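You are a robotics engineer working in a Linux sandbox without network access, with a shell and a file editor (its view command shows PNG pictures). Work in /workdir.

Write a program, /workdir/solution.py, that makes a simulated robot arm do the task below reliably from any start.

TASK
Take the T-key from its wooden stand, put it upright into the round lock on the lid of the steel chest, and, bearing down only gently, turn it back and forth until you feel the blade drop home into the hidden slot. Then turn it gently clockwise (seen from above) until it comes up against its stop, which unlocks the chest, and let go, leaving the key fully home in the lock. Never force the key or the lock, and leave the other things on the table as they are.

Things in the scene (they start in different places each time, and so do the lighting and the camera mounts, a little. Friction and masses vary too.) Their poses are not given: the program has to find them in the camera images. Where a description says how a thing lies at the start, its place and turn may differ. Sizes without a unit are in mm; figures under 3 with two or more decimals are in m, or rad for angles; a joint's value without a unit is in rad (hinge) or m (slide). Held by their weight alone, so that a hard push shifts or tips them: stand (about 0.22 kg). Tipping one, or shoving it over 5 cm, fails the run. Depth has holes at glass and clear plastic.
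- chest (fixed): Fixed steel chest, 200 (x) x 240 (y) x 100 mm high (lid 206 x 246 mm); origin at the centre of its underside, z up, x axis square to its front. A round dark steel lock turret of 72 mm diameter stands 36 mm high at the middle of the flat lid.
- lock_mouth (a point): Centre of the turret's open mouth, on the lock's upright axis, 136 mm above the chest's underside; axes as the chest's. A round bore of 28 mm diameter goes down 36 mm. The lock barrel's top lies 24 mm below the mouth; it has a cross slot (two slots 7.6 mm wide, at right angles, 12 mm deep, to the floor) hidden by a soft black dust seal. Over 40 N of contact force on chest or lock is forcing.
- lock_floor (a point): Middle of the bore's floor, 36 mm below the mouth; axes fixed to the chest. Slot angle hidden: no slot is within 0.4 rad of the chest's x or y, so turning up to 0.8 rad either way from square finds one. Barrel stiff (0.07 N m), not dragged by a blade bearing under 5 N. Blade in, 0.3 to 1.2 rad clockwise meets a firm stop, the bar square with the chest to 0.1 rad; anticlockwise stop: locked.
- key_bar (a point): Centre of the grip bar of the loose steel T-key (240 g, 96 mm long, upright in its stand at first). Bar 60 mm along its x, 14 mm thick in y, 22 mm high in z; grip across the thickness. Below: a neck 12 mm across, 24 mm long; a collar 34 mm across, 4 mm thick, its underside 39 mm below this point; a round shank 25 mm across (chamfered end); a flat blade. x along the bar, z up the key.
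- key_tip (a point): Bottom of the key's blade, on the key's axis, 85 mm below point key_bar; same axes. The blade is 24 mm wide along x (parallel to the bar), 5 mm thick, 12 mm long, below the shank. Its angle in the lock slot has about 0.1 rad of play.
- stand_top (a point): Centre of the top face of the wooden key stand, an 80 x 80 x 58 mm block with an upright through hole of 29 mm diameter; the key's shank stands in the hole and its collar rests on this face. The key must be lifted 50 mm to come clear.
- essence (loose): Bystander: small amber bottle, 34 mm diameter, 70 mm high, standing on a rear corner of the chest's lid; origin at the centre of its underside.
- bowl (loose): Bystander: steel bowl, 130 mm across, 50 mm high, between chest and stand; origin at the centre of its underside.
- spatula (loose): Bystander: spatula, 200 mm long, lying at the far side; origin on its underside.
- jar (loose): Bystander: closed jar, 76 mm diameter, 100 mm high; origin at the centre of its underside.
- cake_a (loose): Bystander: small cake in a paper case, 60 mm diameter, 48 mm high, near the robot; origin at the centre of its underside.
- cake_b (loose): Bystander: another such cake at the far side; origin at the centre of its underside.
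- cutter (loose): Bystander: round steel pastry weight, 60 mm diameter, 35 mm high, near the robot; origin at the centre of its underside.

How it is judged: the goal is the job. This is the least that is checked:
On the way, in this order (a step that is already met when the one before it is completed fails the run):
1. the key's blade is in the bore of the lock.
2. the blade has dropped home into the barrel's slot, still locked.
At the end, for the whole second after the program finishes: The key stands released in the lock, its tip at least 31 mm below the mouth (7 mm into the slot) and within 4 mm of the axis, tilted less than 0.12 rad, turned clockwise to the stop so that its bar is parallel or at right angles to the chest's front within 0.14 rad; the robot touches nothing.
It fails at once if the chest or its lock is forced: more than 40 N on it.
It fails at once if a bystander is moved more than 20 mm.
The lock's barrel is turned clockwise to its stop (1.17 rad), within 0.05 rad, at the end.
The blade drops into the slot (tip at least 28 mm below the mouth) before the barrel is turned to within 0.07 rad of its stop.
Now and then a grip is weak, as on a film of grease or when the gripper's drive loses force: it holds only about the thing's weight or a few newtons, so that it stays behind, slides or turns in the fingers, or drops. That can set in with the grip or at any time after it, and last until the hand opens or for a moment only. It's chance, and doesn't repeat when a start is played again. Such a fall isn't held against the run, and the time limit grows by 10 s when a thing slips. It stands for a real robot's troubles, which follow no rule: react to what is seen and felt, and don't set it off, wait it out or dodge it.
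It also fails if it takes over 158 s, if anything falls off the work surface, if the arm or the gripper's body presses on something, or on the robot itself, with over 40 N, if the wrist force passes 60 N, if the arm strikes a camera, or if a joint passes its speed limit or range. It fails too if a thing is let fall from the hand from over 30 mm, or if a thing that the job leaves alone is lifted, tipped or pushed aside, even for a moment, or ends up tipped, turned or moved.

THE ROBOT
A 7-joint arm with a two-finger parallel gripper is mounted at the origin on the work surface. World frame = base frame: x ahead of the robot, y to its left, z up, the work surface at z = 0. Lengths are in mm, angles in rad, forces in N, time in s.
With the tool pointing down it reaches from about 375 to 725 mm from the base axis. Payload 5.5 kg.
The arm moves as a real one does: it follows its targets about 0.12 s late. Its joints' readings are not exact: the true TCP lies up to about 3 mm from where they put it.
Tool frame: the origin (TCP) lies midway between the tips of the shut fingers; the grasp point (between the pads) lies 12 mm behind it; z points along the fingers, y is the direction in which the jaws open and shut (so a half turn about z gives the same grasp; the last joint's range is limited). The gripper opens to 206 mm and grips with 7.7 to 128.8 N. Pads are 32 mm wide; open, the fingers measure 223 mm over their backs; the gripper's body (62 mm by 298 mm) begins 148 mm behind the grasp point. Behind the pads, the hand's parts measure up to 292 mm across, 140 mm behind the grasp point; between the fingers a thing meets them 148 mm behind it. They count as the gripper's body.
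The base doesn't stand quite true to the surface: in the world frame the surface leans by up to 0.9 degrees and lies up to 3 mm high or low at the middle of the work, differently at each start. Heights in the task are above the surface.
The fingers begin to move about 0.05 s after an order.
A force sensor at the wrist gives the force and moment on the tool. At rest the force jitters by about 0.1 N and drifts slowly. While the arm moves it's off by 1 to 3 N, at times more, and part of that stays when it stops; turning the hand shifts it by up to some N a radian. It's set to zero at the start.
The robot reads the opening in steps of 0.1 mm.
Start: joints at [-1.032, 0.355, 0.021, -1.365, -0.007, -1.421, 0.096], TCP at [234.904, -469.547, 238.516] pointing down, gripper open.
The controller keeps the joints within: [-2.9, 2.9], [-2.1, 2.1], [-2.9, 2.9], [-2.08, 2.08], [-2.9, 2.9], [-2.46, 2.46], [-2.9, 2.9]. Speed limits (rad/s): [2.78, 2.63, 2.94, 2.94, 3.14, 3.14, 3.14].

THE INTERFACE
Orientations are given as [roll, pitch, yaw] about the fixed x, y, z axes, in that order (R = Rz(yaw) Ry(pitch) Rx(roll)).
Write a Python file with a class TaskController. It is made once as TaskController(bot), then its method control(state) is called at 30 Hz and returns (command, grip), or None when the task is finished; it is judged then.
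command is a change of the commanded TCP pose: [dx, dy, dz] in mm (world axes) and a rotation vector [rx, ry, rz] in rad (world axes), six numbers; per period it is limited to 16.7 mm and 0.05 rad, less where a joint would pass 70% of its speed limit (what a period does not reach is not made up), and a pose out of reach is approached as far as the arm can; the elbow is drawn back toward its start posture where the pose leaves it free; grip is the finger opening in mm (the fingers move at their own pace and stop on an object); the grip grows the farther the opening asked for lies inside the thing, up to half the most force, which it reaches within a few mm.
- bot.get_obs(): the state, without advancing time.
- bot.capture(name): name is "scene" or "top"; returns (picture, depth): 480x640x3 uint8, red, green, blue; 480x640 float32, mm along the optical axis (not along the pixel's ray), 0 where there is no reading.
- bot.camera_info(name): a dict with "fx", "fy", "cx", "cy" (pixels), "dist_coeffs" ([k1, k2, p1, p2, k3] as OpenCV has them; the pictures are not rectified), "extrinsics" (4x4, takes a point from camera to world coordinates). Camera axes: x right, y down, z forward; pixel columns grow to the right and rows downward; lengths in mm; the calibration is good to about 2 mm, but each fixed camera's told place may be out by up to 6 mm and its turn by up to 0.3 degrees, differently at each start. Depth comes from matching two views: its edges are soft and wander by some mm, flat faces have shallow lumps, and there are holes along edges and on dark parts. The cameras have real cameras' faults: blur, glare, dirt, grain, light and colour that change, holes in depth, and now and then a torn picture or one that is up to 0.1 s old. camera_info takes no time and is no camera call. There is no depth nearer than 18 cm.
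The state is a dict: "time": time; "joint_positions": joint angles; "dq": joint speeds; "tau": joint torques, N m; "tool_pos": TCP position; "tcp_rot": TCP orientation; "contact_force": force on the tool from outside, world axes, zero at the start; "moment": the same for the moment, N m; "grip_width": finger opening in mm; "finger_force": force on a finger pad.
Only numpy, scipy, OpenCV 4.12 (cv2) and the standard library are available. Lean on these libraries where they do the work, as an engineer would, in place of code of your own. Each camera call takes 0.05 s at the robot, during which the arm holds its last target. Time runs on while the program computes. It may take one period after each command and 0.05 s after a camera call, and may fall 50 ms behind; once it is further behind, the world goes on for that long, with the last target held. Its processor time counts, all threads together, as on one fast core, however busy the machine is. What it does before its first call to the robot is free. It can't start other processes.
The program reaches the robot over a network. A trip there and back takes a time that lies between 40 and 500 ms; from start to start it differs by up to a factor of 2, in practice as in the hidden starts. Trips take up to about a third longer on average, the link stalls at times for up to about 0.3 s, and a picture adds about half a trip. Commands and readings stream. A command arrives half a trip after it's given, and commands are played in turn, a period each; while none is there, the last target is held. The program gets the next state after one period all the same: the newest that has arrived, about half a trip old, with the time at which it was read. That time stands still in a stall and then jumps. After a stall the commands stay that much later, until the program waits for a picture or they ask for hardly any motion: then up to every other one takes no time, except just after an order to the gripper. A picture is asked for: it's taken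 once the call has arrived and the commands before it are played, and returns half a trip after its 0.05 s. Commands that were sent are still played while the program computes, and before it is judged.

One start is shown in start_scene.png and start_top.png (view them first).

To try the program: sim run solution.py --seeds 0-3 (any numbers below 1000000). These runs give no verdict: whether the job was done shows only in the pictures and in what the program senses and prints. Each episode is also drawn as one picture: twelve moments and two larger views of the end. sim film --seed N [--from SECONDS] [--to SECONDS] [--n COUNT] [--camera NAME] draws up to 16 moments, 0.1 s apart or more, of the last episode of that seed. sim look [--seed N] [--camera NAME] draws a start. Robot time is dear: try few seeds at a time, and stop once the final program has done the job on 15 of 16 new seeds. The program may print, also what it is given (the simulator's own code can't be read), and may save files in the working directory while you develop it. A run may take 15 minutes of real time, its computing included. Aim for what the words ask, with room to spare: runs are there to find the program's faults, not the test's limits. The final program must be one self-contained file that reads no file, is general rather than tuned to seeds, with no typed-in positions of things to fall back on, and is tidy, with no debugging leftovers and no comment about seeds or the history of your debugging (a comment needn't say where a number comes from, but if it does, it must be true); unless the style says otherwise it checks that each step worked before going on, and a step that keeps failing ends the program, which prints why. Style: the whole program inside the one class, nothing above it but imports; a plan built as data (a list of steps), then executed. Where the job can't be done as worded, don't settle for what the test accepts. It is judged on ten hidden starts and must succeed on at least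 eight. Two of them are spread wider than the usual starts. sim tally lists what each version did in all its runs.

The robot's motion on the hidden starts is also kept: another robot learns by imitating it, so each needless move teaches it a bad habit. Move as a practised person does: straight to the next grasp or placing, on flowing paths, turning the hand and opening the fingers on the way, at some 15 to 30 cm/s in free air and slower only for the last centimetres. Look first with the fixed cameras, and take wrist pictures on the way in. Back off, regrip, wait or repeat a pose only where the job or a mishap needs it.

View /workdir/start_scene.png

View /workdir/start_top.png

```bash
cd /workdir; ls -la; sim --help; sim run --help; sim look --help; sim film --help; nproc; python3 -c "import matplotlib; print(matplotlib.__version__)"
```

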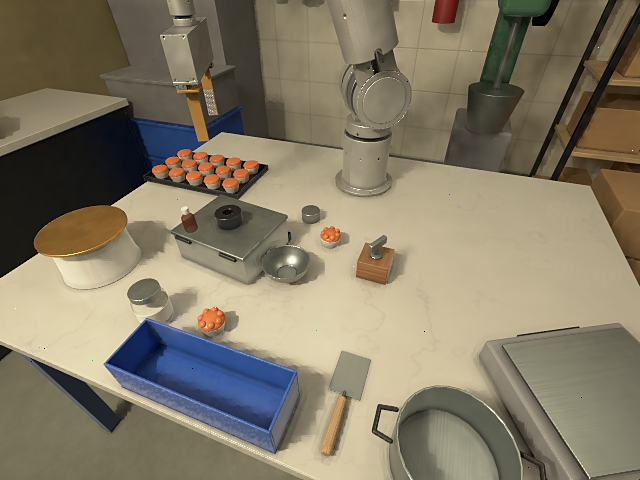

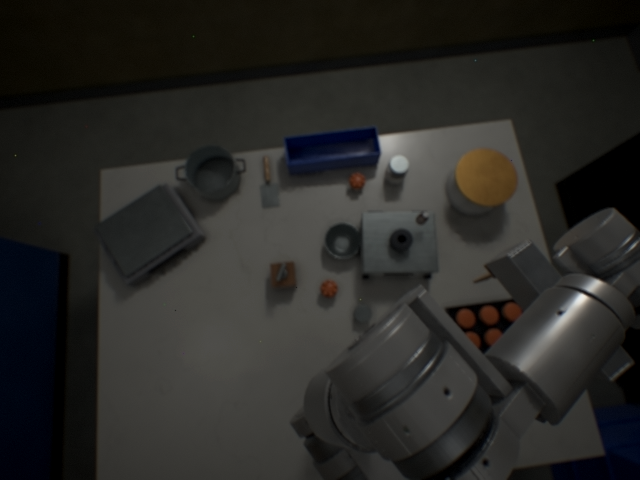

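```text
total 636
drwxr-xr-x  3 agent agent   4096 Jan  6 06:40 .
drwxr-xr-x 23 root  root    4096 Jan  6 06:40 ..
drwxr-xr-x  2 agent agent   4096 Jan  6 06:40 pics
-rw-r--r--  1 agent agent 351857 Jan  1  1970 start_scene.png
-rw-r--r--  1 agent agent 285475 Jan  1  1970 start_top.png
usage: sim [-h] {run,look,film,tally} ...

positional arguments:
  {run,look,film,tally}

options:
  -h, --help            show this help message and exit
usage: sim run [-h] [--seeds SEEDS] [--film] program

positional arguments:
  program

options:
  -h, --help     show this help message and exit
  --seeds SEEDS
  --film
usage: sim look [-h] [--seed SEED] [--camera CAMERA]

options:
  -h, --help       show this help message and exit
  --seed SEED
  --camera CAMERA
usage: sim film [-h] [--seed SEED] [--from START] [--to STOP] [--n N]
                [--camera CAMERA]

options:
  -h, --help       show this help message and exit
  --seed SEED
  --from START
  --to STOP
  --n N
  --camera CAMERA
4
Traceback (most recent call last):
  File "<string>", line 1, in <module>
    import matplotlib; print(matplotlib.__version__)
    ^^^^^^^^^^^^^^^^^
ModuleNotFoundError: No module named 'matplotlib'
```

```bash
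cd /workdir; mkdir -p data; cat > probe.py <<'E'
import numpy as np, pickle, time, os
class TaskController:
    def __init__(s, bot):
        s.bot=bot
    def control(s, st):
        b=s.bot; d={'st':st}
        for n in ('scene','top'):
            d[n+'_info']=b.camera_info(n); d[n]=[]
            for i in range(4):
                d[n].append(b.capture(n)); print(n,b.get_obs()['time'])
        k=len(os.listdir('/workdir/data'))
        pickle.dump(d,open('/workdir/data/d%02d.pkl'%k,'wb'))
        print(k,st, d['scene_info'], d['top_info'])
        return None
E
sim run probe.py --seeds 0-1; ls data pics; sim tally
```

```text
seed 0: ran (6.85 s)
  peaks (forces smoothed over 0.04 s; joint_speed as a share of its limit): {'wrist_N': 0.04, 'joint_speed': 0.0}
  printed:
    scene 0.5167
    scene 1.2667
    scene 1.8833
    scene 2.5583
    top 3.225
    top 3.9333
    top 4.6083
    top 5.3167
    1 {'time': 0.0, 'joint_positions': array([-1.03250002,  0.35517014,  0.02126501, -1.3659321 , -0.00733257,
           -1.42151219,  0.09550691]), 'dq': array([-1.60319534e-03, -7.22933466e-04, -1.13690210e-03, -6.79343357e-05,
            6.17804093e-04,  2.76291489e-03,  3.37269433e-04]), 'tau': array([-4.29650187e-01, -6.33290823e+01, -3.60252878e+00,  2.89199596e+01,
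           -2.14581710e+00,  7.65051180e-02,  5.51637215e-02]), 'tool_pos': array([ 234.74590636, -469.16652652,  238.10258893]), 'tcp_rot': array([-3.14153890e+00,  9.53391369e-04, -1.10697124e+00]), 'contact_force': array([0., 0., 0.]), 'moment': array([-0.00301075, -0.00194746, -0.00452864]), 'finger_force': 0.0, 'grip_width': 205.653} {'fx': 328.79999999999995, 'fy': 328.79999999999995, 'cx': 319.5, 'cy': 239.5, 'dist_coeffs': array([-0.0076,  0.0103,  0.    ,  0.    ,  0.    ]), 'extrinsics': array([[-4.10319676e-01,  6.12102682e-01, -6.75994134e-01,
             1.07632208e+03],
           [ 9.11810484e-01,  2.87947175e-01, -2.92725239e-01,
             2.42087991e+02],
           [ 1.54726973e-02, -7.36489464e-01, -6.76272035e-01,
             6.60780090e+02],
           [ 0.00000000e+00,  0.00000000e+00,  0.00000000e+00,
             1.00000000e+00]])} {'fx': 348.11999999999995, 'fy': 348.11999999999995, 'cx': 328.35999999999996, 'cy': 240.66, 'dist_coeffs': array([0., 0., 0., 0., 0.]), 'extrinsics': array([[-2.39409580e-02, -9.73527921e-01,  2.27310838e-01,
             2.68367339e+02],
           [-9.99657017e-01,  2.57268550e-02,  4.89666475e-03,
            -2.20370916e+01],
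           [-1.06150328e-02, -2.27115644e-01, -9.73809943e-01,
             1.21886495e+03],
           [ 0.00000000e+00,  0.00000000e+00,  0.00000000e+00,
             1.00000000e+00]])}
seed 1: ran (5.74 s)
  peaks (forces smoothed over 0.04 s; joint_speed as a share of its limit): {'wrist_N': 0.04, 'joint_speed': 0.0}
  printed:
    scene 0.3667
    scene 0.975
    scene 1.5167
    scene 2.0833
    top 2.6333
    top 3.1833
    top 3.7167
    top 4.2833
    0 {'time': 0.0, 'joint_positions': array([-1.032506  ,  0.35517472,  0.0212516 , -1.36593572, -0.00733452,
           -1.42150009,  0.09549813]), 'dq': array([-0.00136462, -0.00014035,  0.0018145 ,  0.00157327,  0.00090564,
            0.00106549,  0.0006928 ]), 'tau': array([ 5.76702583e-01, -6.34023762e+01, -3.11859220e+00,  2.89705301e+01,
           -1.98676459e+00,  9.02084877e-02,  5.41401446e-02]), 'tool_pos': array([ 234.73721622, -469.17335643,  238.09965302]), 'tcp_rot': array([-3.14154498e+00,  9.48978231e-04, -1.10698070e+00]), 'contact_force': array([0., 0., 0.]), 'moment': array([ 0.00446891, -0.01022465,  0.00302507]), 'finger_force': 0.0, 'grip_width': 205.653} {'fx': 328.79999999999995, 'fy': 328.79999999999995, 'cx': 319.5, 'cy': 239.5, 'dist_coeffs': array([-0.0076,  0.0103,  0.    ,  0.    ,  0.    ]), 'extrinsics': array([[-3.65319021e-01,  6.01381325e-01, -7.10550853e-01,
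             1.08655946e+03],
           [ 9.30816408e-01,  2.45079366e-01, -2.71140038e-01,
             2.26686416e+02],
           [ 1.10827974e-02, -7.60445005e-01, -6.49307759e-01,
             6.10494473e+02],
           [ 0.00000000e+00,  0.00000000e+00,  0.00000000e+00,
             1.00000000e+00]])} {'fx': 348.11999999999995, 'fy': 348.11999999999995, 'cx': 328.35999999999996, 'cy': 240.66, 'dist_coeffs': array([0., 0., 0., 0., 0.]), 'extrinsics': array([[-3.84201542e-02, -9.74074383e-01,  2.22941670e-01,
             2.65939274e+02],
           [-9.99224128e-01,  3.93843431e-02, -1.21401445e-04,
            -2.69400906e-01],
           [-8.66215718e-03, -2.22773360e-01, -9.74831779e-01,
             1.24042300e+03],
           [ 0.00000000e+00,  0.00000000e+00,  0.00000000e+00,
             1.00000000e+00]])}
2 run
data:
d00.pkl
d01.pkl

pics:
version 1, probe.py: 2 runs, on seeds 0-1; peak wrist force 0 N, highest fall 0 mm, largest shift of a thing to be left alone 0 mm
The program as it stands hasn't run.
```

```bash
cd /workdir; cat > viz.py <<'E'
import numpy as np, cv2, pickle, sys
def cloud(info,depth):
    K=np.array([[info['fx'],0,info['cx']],[0,info['fy'],info['cy']],[0,0,1]])
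    u,v=np.meshgrid(np.arange(640.),np.arange(480.))
    r=cv2.undistortPoints(np.stack([u,v],-1).reshape(-1,1,2),K,np.array(info['dist_coeffs'])).reshape(480,640,2)
    p=np.concatenate([r,np.ones((480,640,1))],-1)*depth[...,None]
    E=info['extrinsics']; return p@E[:3,:3].T+E[:3,3]
def proj(info,P):
    E=info['extrinsics']; K=np.array([[info['fx'],0,info['cx']],[0,info['fy'],info['cy']],[0,0,1]])
    p=(np.reshape(P,(-1,3))-E[:3,3])@E[:3,:3]
    return cv2.projectPoints(p,np.zeros(3),np.zeros(3),K,np.array(info['dist_coeffs']))[0].reshape(-1,2)
def hcol(z,ok,lo=-10,hi=160):
    c=cv2.applyColorMap(np.clip((z-lo)/(hi-lo)*255,0,255).astype(np.uint8),cv2.COLORMAP_TURBO); c[~ok]=0; return c
if __name__=='__main__':
    d=pickle.load(open(sys.argv[1],'rb')); rows=[]
    for n in ('scene','top'):
        im,de=d[n][0]; P=cloud(d[n+'_info'],de)
        c=proj(d[n+'_info'],[520,-50,50])[0].astype(int)
        sl=np.s_[c[1]-80:c[1]+80,c[0]-150:c[0]+150]
        a=im[...,::-1][sl]; a=np.clip(a*(200/np.percentile(a,95)),0,255).astype(np.uint8)
        rows.append(np.hstack([cv2.resize(x,None,fx=3,fy=3,interpolation=cv2.INTER_NEAREST) for x in (a,hcol(P[...,2],de>0)[sl])]))
    cv2.imwrite('v.png',np.vstack(rows))
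E
python3 viz.py data/d01.pkl; cp v.png v1.png;  python3 viz.py data/d00.pkl
```

View /workdir/v1.png

View /workdir/v.png

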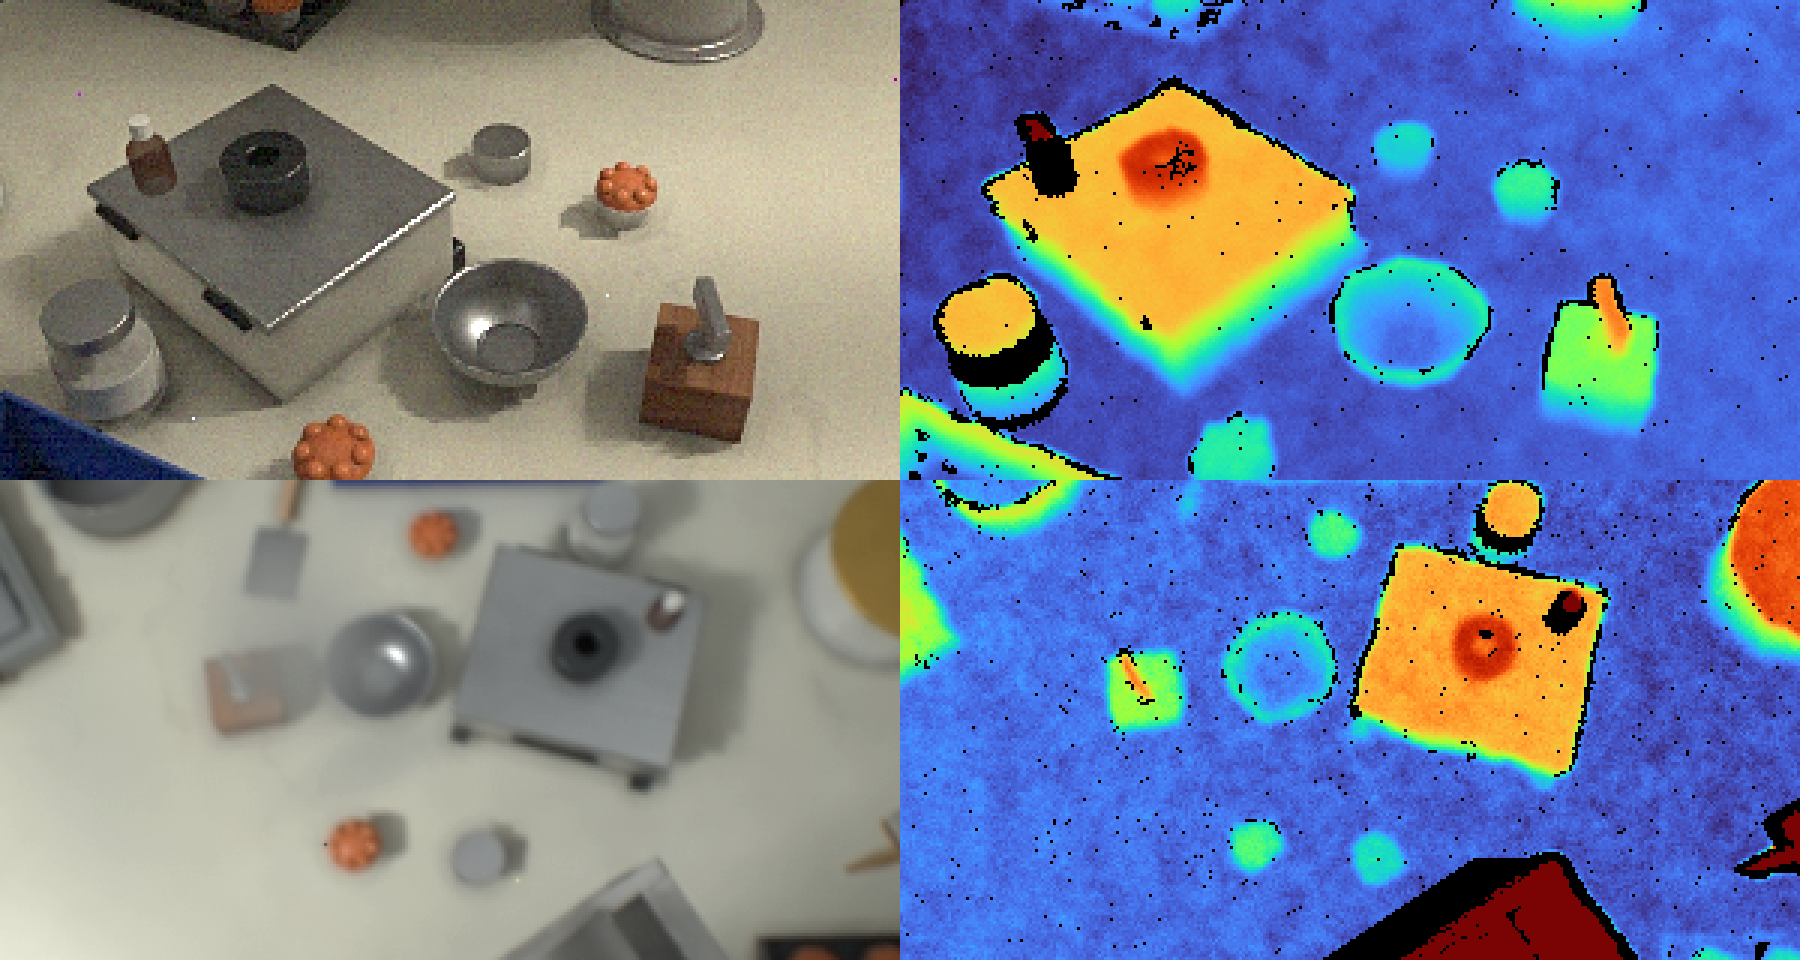

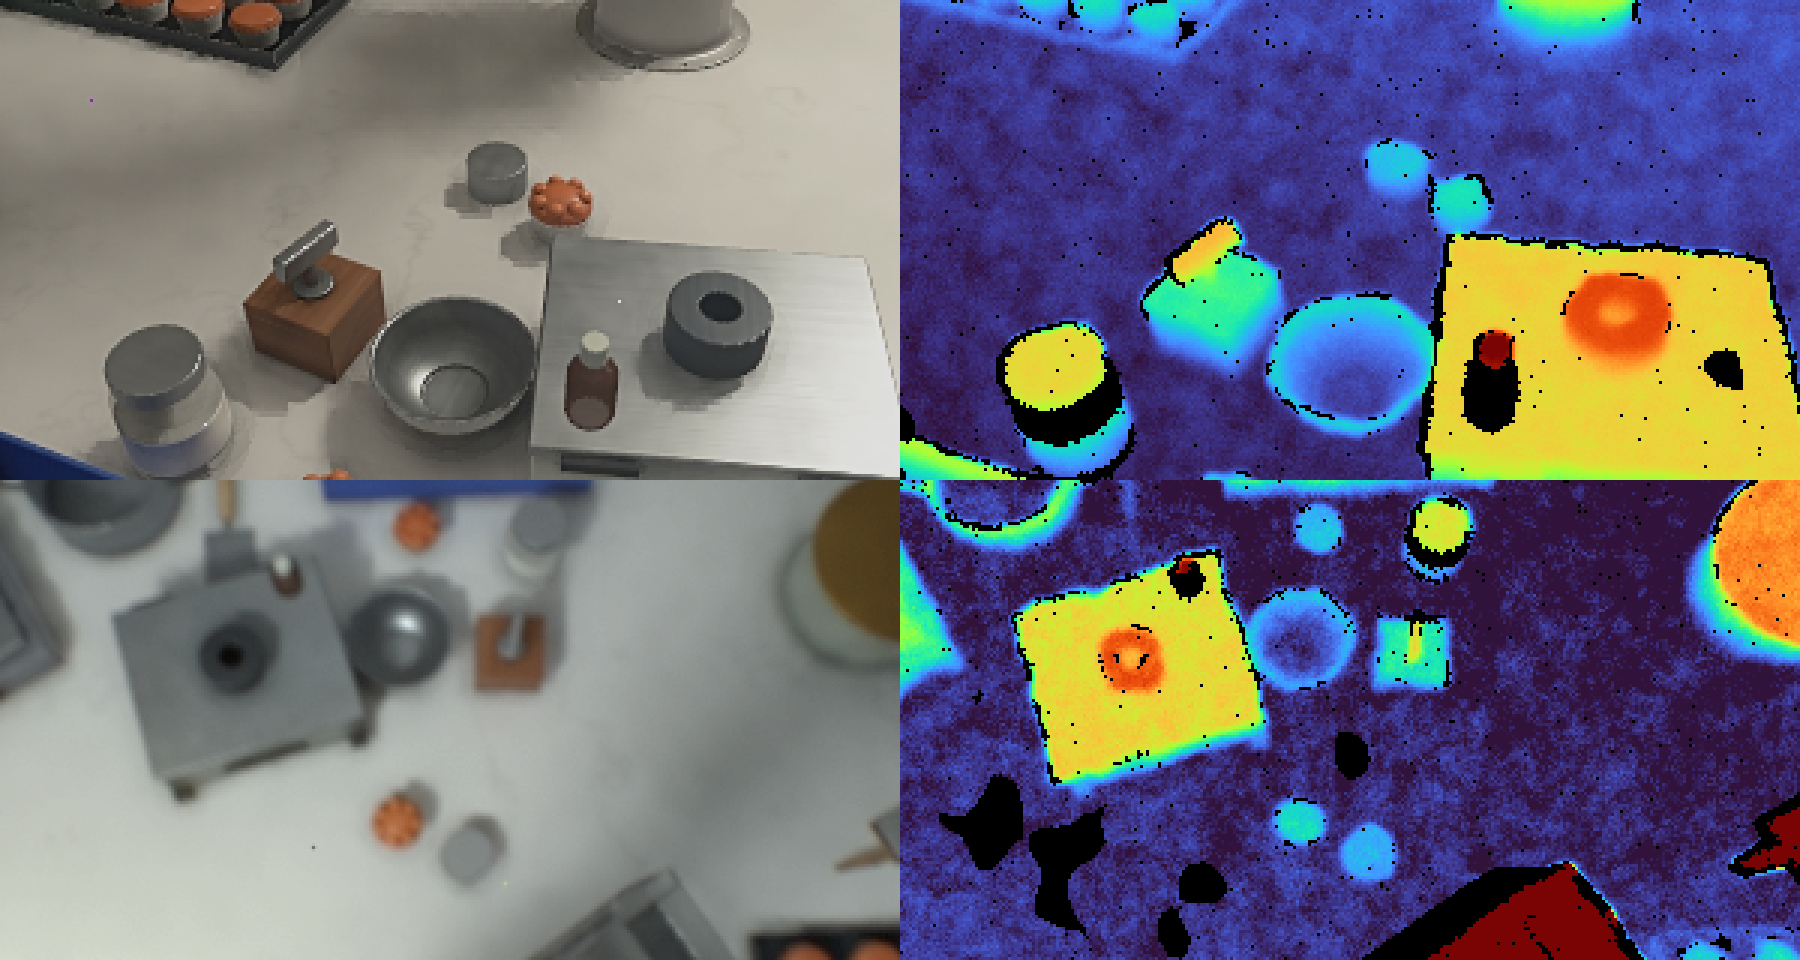

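```bash
cd /workdir; sed -i 's/range(4)/range(2)/; s/k=len(os.listdir(.*/k=int(abs(d["scene_info"]["extrinsics"][0,3])*1000)%100000/; s/d%02d/d%05d/; s/print(k,st.*/print(k)/; s/; print(n,b.get_obs.*//' probe.py; sim run probe.py --seeds 2-9 | grep -v peaks; cat > m.py <<'E'
from viz import *
import glob
T=[]
for f in sorted(glob.glob('data/d*.pkl')):
    d=pickle.load(open(f,'rb'))
    t=np.hstack([d[n][0][0][...,::-1] for n in ('scene','top')]); cv2.putText(t,f,(10,20),0,.7,(0,255,0),2)
    T.append(cv2.resize(t,None,fx=.75,fy=.75,interpolation=cv2.INTER_AREA))
cv2.imwrite('v.png',np.vstack([np.hstack(T[i:i+2]) for i in range(0,10,2)]))
E
python3 m.py
```

View /workdir/v.png

```text
seed 2: ran (4.55 s)
  printed:
    93752
seed 3: ran (4.63 s)
  printed:
    85053
seed 4: ran (3.5 s)
  printed:
    97908
seed 5: ran (4.52 s)
  printed:
    82654
seed 6: ran (3.77 s)
  printed:
    84735
seed 7: ran (4.57 s)
  printed:
    66019
seed 8: ran (4.78 s)
  printed:
    12652
seed 9: ran (4.27 s)
  printed:
    89984
8 run
```

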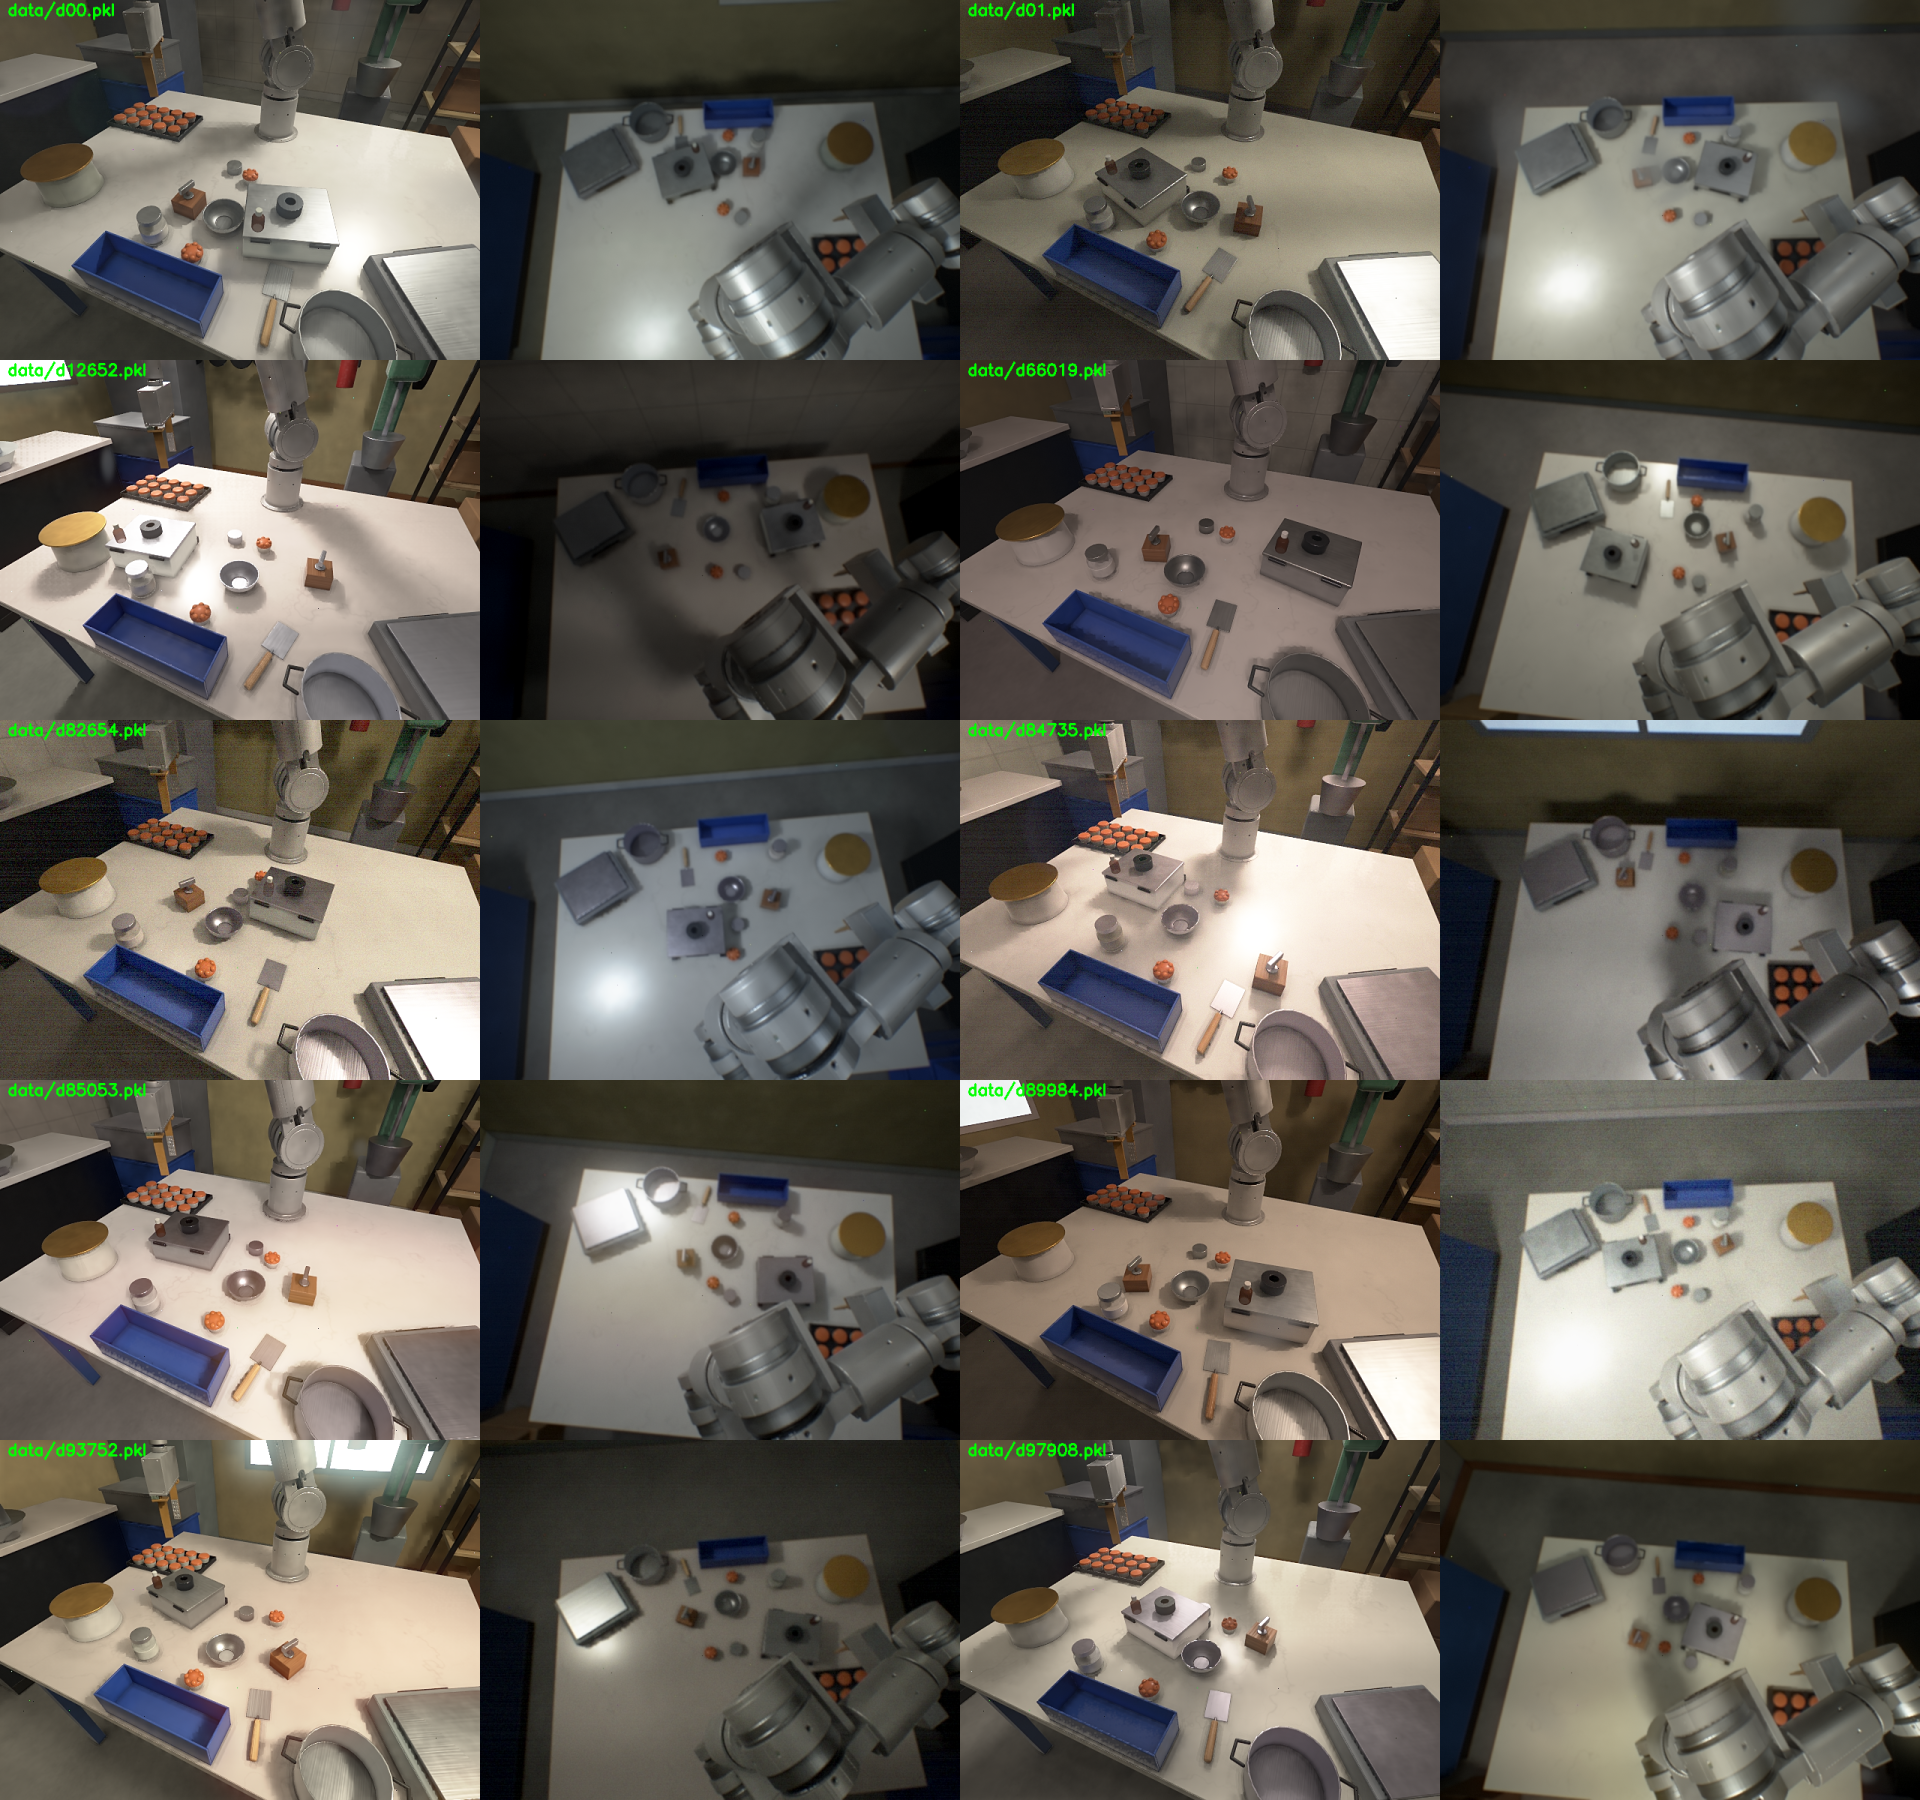

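```bash
cd /workdir; cat > per.py <<'E'
from viz import *
import glob, time
from scipy.optimize import least_squares
def plane(P,ok):
    m=ok&(P[...,0]>250)&(P[...,0]<780)&(abs(P[...,1])<420)&(abs(P[...,2])<35)
    q=P[m][::5]; A=np.c_[q[:,:2]-[520,0],np.ones(len(q))]; c=np.array([0,0,np.median(q[:,2])])
    for t in (15,8,5,4,4):
        k=abs(A@c-q[:,2])<t; c=np.linalg.lstsq(A[k],q[k,2],rcond=None)[0]
    return c,(A@c-q[:,2])[k].std()
G=2.;X0,Y0=200,-520
def raster(q):
    g=np.zeros((330,520),np.float32); i=((q[:,:2]-[X0,Y0])/G+.5).astype(int)
    k=(i>=0).all(1)&(i[:,0]<330)&(i[:,1]<520); g[i[k,0],i[k,1]]=1
    return cv2.morphologyEx(g,cv2.MORPH_CLOSE,np.ones((3,3)))
def ring(g,a,b):
    n=int(b/G); r=np.hypot(*np.mgrid[-n:n+1,-n:n+1])*G; k=((r>=a)&(r<=b)).astype(np.float32)
    return cv2.filter2D(g,-1,k/k.sum(),borderType=0)
def peak(s):
    i=np.unravel_index(s.argmax(),s.shape); return np.array(i)*G+[X0,Y0],s.max()
def detect(info,de):
    P=cloud(info,de); c,sd=plane(P,de>0); q=P[de>0]; h=q[:,2]-(q[:,:2]-[520,0])@c[:2]-c[2]
    band=lambda z,t:q[abs(h-z)<t]
    lid=raster(band(100,7)); tur=raster(band(135,8)); st=raster(band(58,7)); bar=raster(band(105,9))
    L,sl=peak(ring(tur,12,36)*ring(lid,45,95))
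    anyh=raster(q[h>40])
    S,ss=peak(ring(st,15,42)*np.sqrt(ring(bar,0,28).clip(0,.3)+1e-6)*(1-ring(anyh,60,75))*(1-ring(bar,36,50)))
    t=band(135,7); 
    for _ in range(3): L=t[np.hypot(*(t[:,:2]-L).T)<42,:2].mean(0)
    b=band(104,9); b=b[np.hypot(*(b[:,:2]-S).T)<48]; K=b[:,:2].mean(0); w,v=np.linalg.eigh(np.cov(b[:,:2].T)); ky=np.arctan(v[1,1]/v[0,1])
    l=band(100,5); l=l[np.hypot(*(l[:,:2]-L).T)<170]; r=cv2.minAreaRect(l[:,:2].astype(np.float32))
    return dict(c=c,sd=sd,L=L,sl=sl,S=S,ss=ss,K=K,ky=ky,r=r,hl=np.median(h[(abs(h-100)<8)&(np.hypot(*(q[:,:2]-L).T)<95)]))
if __name__=='__main__':
  np.set_printoptions(precision=1,suppress=True)
  for f in sorted(glob.glob('data/d*.pkl')):
    d=pickle.load(open(f,'rb')); print(f)
    for n in ('scene','top'):
      for im,de in d[n][:2]:
        r=detect(d[n+'_info'],de)
        print('  %5s'%n,r['c']*[1000,1000,1],'sd%.1f'%r['sd'],'L',r['L'],'%.2f'%r['sl'],'S',r['S'],'%.2f'%r['ss'],'K',r['K'],'%.2f'%r['ky'],np.array(r['r'][0]),np.array(r['r'][1]),'%.1f %.1f'%(r['r'][2],r['hl']))
E
python3 per.py
```

```text
data/d00.pkl
  scene [-11.1   2.   -2.6] sd1.7 L [599.4 187.2] 0.70 S [ 616. -132.] 0.35 K [ 619.6 -128.2] -0.25 [594.6 185.9] [211.6 243.2] 15.4 99.2
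  scene [-11.5   2.5  -2.5] sd1.7 L [599.5 188. ] 0.68 S [ 618. -130.] 0.36 K [ 620.4 -128.9] -0.25 [596.1 186.6] [209.8 244. ] 15.5 99.1
    top [-11.5   5.1  -5.5] sd2.1 L [582.  194.9] 0.64 S [ 602. -126.] 0.17 K [ 603.6 -123. ] -0.16 [588. 195.] [204.  240.7] 15.2 99.1
    top [-10.5   3.9  -5.8] sd2.1 L [583.7 194.7] 0.72 S [ 606. -122.] 0.13 K [ 605.6 -124.4] -0.21 [587.  194.5] [202.9 238.6] 14.9 100.0
data/d01.pkl
  scene [-5.  11.6  6.9] sd1.7 L [ 580.7 -194.5] 0.60 S [556. 188.] 0.39 K [560.  186.1] 0.55 [ 609.  -206.7] [248.1 278. ] 73.2 100.1
  scene [-4.6 11.7  6.6] sd1.7 L [ 579.7 -192.7] 0.66 S [556. 188.] 0.42 K [560.4 185.6] 0.48 [ 608.8 -206.8] [247.4 275.5] 72.1 100.3
    top [-0.8 10.  10.5] sd2.1 L [ 578.1 -191.1] 0.58 S [560. 190.] 0.20 K [563.1 188.6] 0.55 [ 612.5 -202.6] [234.5 266.6] 73.3 100.5
    top [-0.1 10.9 10.4] sd2.1 L [ 576.5 -188.6] 0.62 S [562. 188.] 0.19 K [562.9 186.3] 0.56 [ 611.5 -204.9] [236.3 262.5] 71.7 100.6
data/d12652.pkl
  scene [-3.4 -5.1 -2.1] sd1.7 L [ 585.7 -319.5] 0.49 S [488. 254.] 0.36 K [491.6 252.6] -0.08 [ 621.3 -338.5] [272.1 284.6] 7.9 99.6
  scene [-2.3 -5.  -2.3] sd1.7 L [ 585.3 -321. ] 0.54 S [488. 254.] 0.37 K [494.1 252.5] -0.06 [ 617.5 -318.7] [273.9 245. ] 7.4 99.8
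    top [-5.5 -2.5 -0.8] sd2.1 L [ 576.6 -324.6] 0.59 S [480. 252.] 0.20 K [482.5 250.1] 0.08 [ 610.2 -323.2] [270.2 242.2] 7.2 100.2
    top [-4.4 -0.8 -0.8] sd2.1 L [ 574.7 -328.8] 0.62 S [482. 252.] 0.21 K [484.1 247.3] 0.00 [ 608.5 -323.6] [269.  245.5] 7.5 100.3
data/d66019.pkl
  scene [ 5.2 13.3  3.2] sd1.6 L [435.  318.2] 0.55 S [ 554. -168.] 0.36 K [ 554.7 -166.6] 0.08 [432.5 318.9] [243.  214.2] 80.3 99.8
  scene [ 4.7 13.3  3.3] sd1.7 L [438.7 317.8] 0.55 S [ 554. -168.] 0.38 K [ 554.6 -166.2] 0.07 [434.  318.2] [243.7 216.4] 79.5 99.7
    top [12.6 11.4  3.6] sd2.1 L [427.9 316.6] 0.72 S [ 554. -174.] 0.19 K [ 553.1 -172.7] 0.17 [431.2 313.4] [242.9 200.6] 80.6 100.0
    top [12.  11.4  3.9] sd2.1 L [429.2 314.9] 0.74 S [ 550. -174.] 0.23 K [ 553.8 -171.4] 0.08 [431.1 312.9] [240.1 203.5] 81.6 99.4
data/d82654.pkl
  scene [-2.3 11.2  3.4] sd1.7 L [409.5 132.9] 0.58 S [ 528. -218.] 0.40 K [ 531.1 -220.9] -0.48 [404.3 132.8] [240.4 209.7] 87.6 99.8
  scene [-2.  10.9  3.4] sd1.7 L [408.7 133.1] 0.55 S [ 530. -218.] 0.33 K [ 530.7 -220.8] -0.52 [404.4 130.9] [243.8 209.2] 87.5 99.9
    top [ 0.2 14.2 -2.7] sd2.2 L [397.  132.5] 0.69 S [ 520. -220.] 0.20 K [ 522.1 -220.7] -0.55 [397.1 134.3] [242.3 205.9] 86.6 100.0
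    top [ 0.3 13.1 -2.5] sd2.1 L [397.4 133.1] 0.64 S [ 518. -220.] 0.24 K [ 518.3 -219.1] -0.54 [399.4 134.3] [239.2 206.4] 88.5 100.2
data/d84735.pkl
  scene [-8.6  3.   5.9] sd1.7 L [ 439.3 -259.2] 0.53 S [662. 278.] 0.42 K [666.  278.5] -0.44 [ 433.8 -262. ] [244.2 207. ] 85.6 100.1
  scene [-7.9  2.8  5.8] sd1.7 L [ 438.  -259.3] 0.45 S [662. 278.] 0.39 K [666.5 277.8] -0.45 [ 432.8 -262.8] [247.5 209.2] 85.9 99.6
    top [-12.4  -1.1  -0.5] sd2.1 L [ 423.5 -264.9] 0.76 S [658. 282.] 0.23 K [651.1 280.8] -0.58 [ 424.1 -267.8] [242.6 206.3] 86.8 100.5
    top [-11.8  -1.5  -0.2] sd2.1 L [ 422.6 -266.7] 0.80 S [654. 280.] 0.23 K [653.3 280. ] -0.54 [ 424.  -265.9] [240.8 203.8] 86.1 100.0
data/d85053.pkl
  scene [16.   2.4 -2. ] sd1.7 L [ 459.5 -239.6] 0.18 S [518. 208.] 0.36 K [522.7 207. ] 0.02 [ 453.7 -251.3] [206.7 243.4] 5.9 99.4
  scene [16.9  2.5 -2.1] sd1.8 L [ 459.7 -247.3] 0.40 S [520. 208.] 0.37 K [521.7 206.6] 0.03 [ 455.6 -252.8] [209.4 243. ] 3.5 99.4
    top [16.5  0.7  1.6] sd2.1 L [ 444.9 -254.1] 0.63 S [516. 206.] 0.24 K [514.9 201.9] 0.03 [ 449.7 -259.2] [205.6 241.7] 6.1 99.1
    top [15.   0.8  1.3] sd2.1 L [ 444.8 -256.8] 0.67 S [514. 206.] 0.23 K [513.6 201.6] -0.01 [ 449.9 -257.2] [210.3 242.2] 5.1 100.2
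data/d89984.pkl
  scene [-8.3 -0.4  0.5] sd1.7 L [551.5 241.9] 0.71 S [ 622. -184.] 0.38 K [ 624.6 -184.5] -0.02 [548.8 243.3] [207.8 244.7] 9.7 99.4
  scene [-8.   0.1  0.6] sd1.7 L [552.  242.7] 0.72 S [ 622. -186.] 0.37 K [ 625.3 -184.2] 0.02 [549.1 241.8] [207.1 242.3] 10.5 99.0
    top [-7.9 -6.2 -1.9] sd2.1 L [552.2 239.8] 0.72 S [ 622. -192.] 0.23 K [ 623.9 -190.5] -0.10 [553.6 242.1] [204.  239.5] 10.4 99.8
    top [-8.7 -6.1 -2. ] sd2.1 L [552.8 240.2] 0.72 S [ 624. -192.] 0.22 K [ 625.6 -191.1] -0.10 [556.1 243.8] [205.8 236.8] 9.3 100.3
data/d93752.pkl
  scene [ 3.1 15.9 -3.6] sd1.7 L [ 439.5 -295.2] 0.44 S [580. 172.] 0.38 K [583.9 171.7] -0.44 [ 438.8 -297.1] [249.1 208.8] 77.0 99.4
  scene [ 3.1 15.7 -3.5] sd1.7 L [ 439.2 -296.4] 0.43 S [580. 172.] 0.40 K [584.7 171.4] -0.43 [ 435.9 -297.1] [249.7 210.2] 76.7 99.2
    top [ 5.7 10.5  0.5] sd2.1 L [ 441.1 -301.4] 0.47 S [588. 172.] 0.19 K [582.9 173.2] -0.47 [ 440.9 -300.1] [240.5 205.4] 75.8 100.6
    top [ 8.  12.2  0.2] sd2.1 L [ 439.7 -297.5] 0.49 S [588. 174.] 0.18 K [584.7 172.3] -0.50 [ 443.1 -302.8] [240.3 204.9] 75.7 101.4
data/d97908.pkl
  scene [-11.7  -1.    6.2] sd1.7 L [ 502.4 -117.5] 0.57 S [440. 220.] 0.41 K [442.8 220.4] -0.19 [ 495.6 -120.4] [249.9 213.1] 74.8 99.9
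  scene [-10.7  -1.5   6.1] sd1.7 L [ 501.7 -116.6] 0.52 S [440. 220.] 0.38 K [442.2 220. ] -0.24 [ 497.3 -119.1] [245.6 213. ] 75.6 100.3
    top [-10.2  -3.5   3.1] sd2.1 L [ 493.1 -119.9] 0.66 S [438. 220.] 0.24 K [434.4 220.3] -0.39 [ 494.5 -121.2] [235.3 202.7] 75.8 99.5
    top [-11.   -3.4   3.4] sd2.1 L [ 492.5 -120.1] 0.67 S [438. 220.] 0.20 K [434.6 217.4] -0.37 [ 493.  -120.3] [238.2 205.6] 76.6 98.9
```

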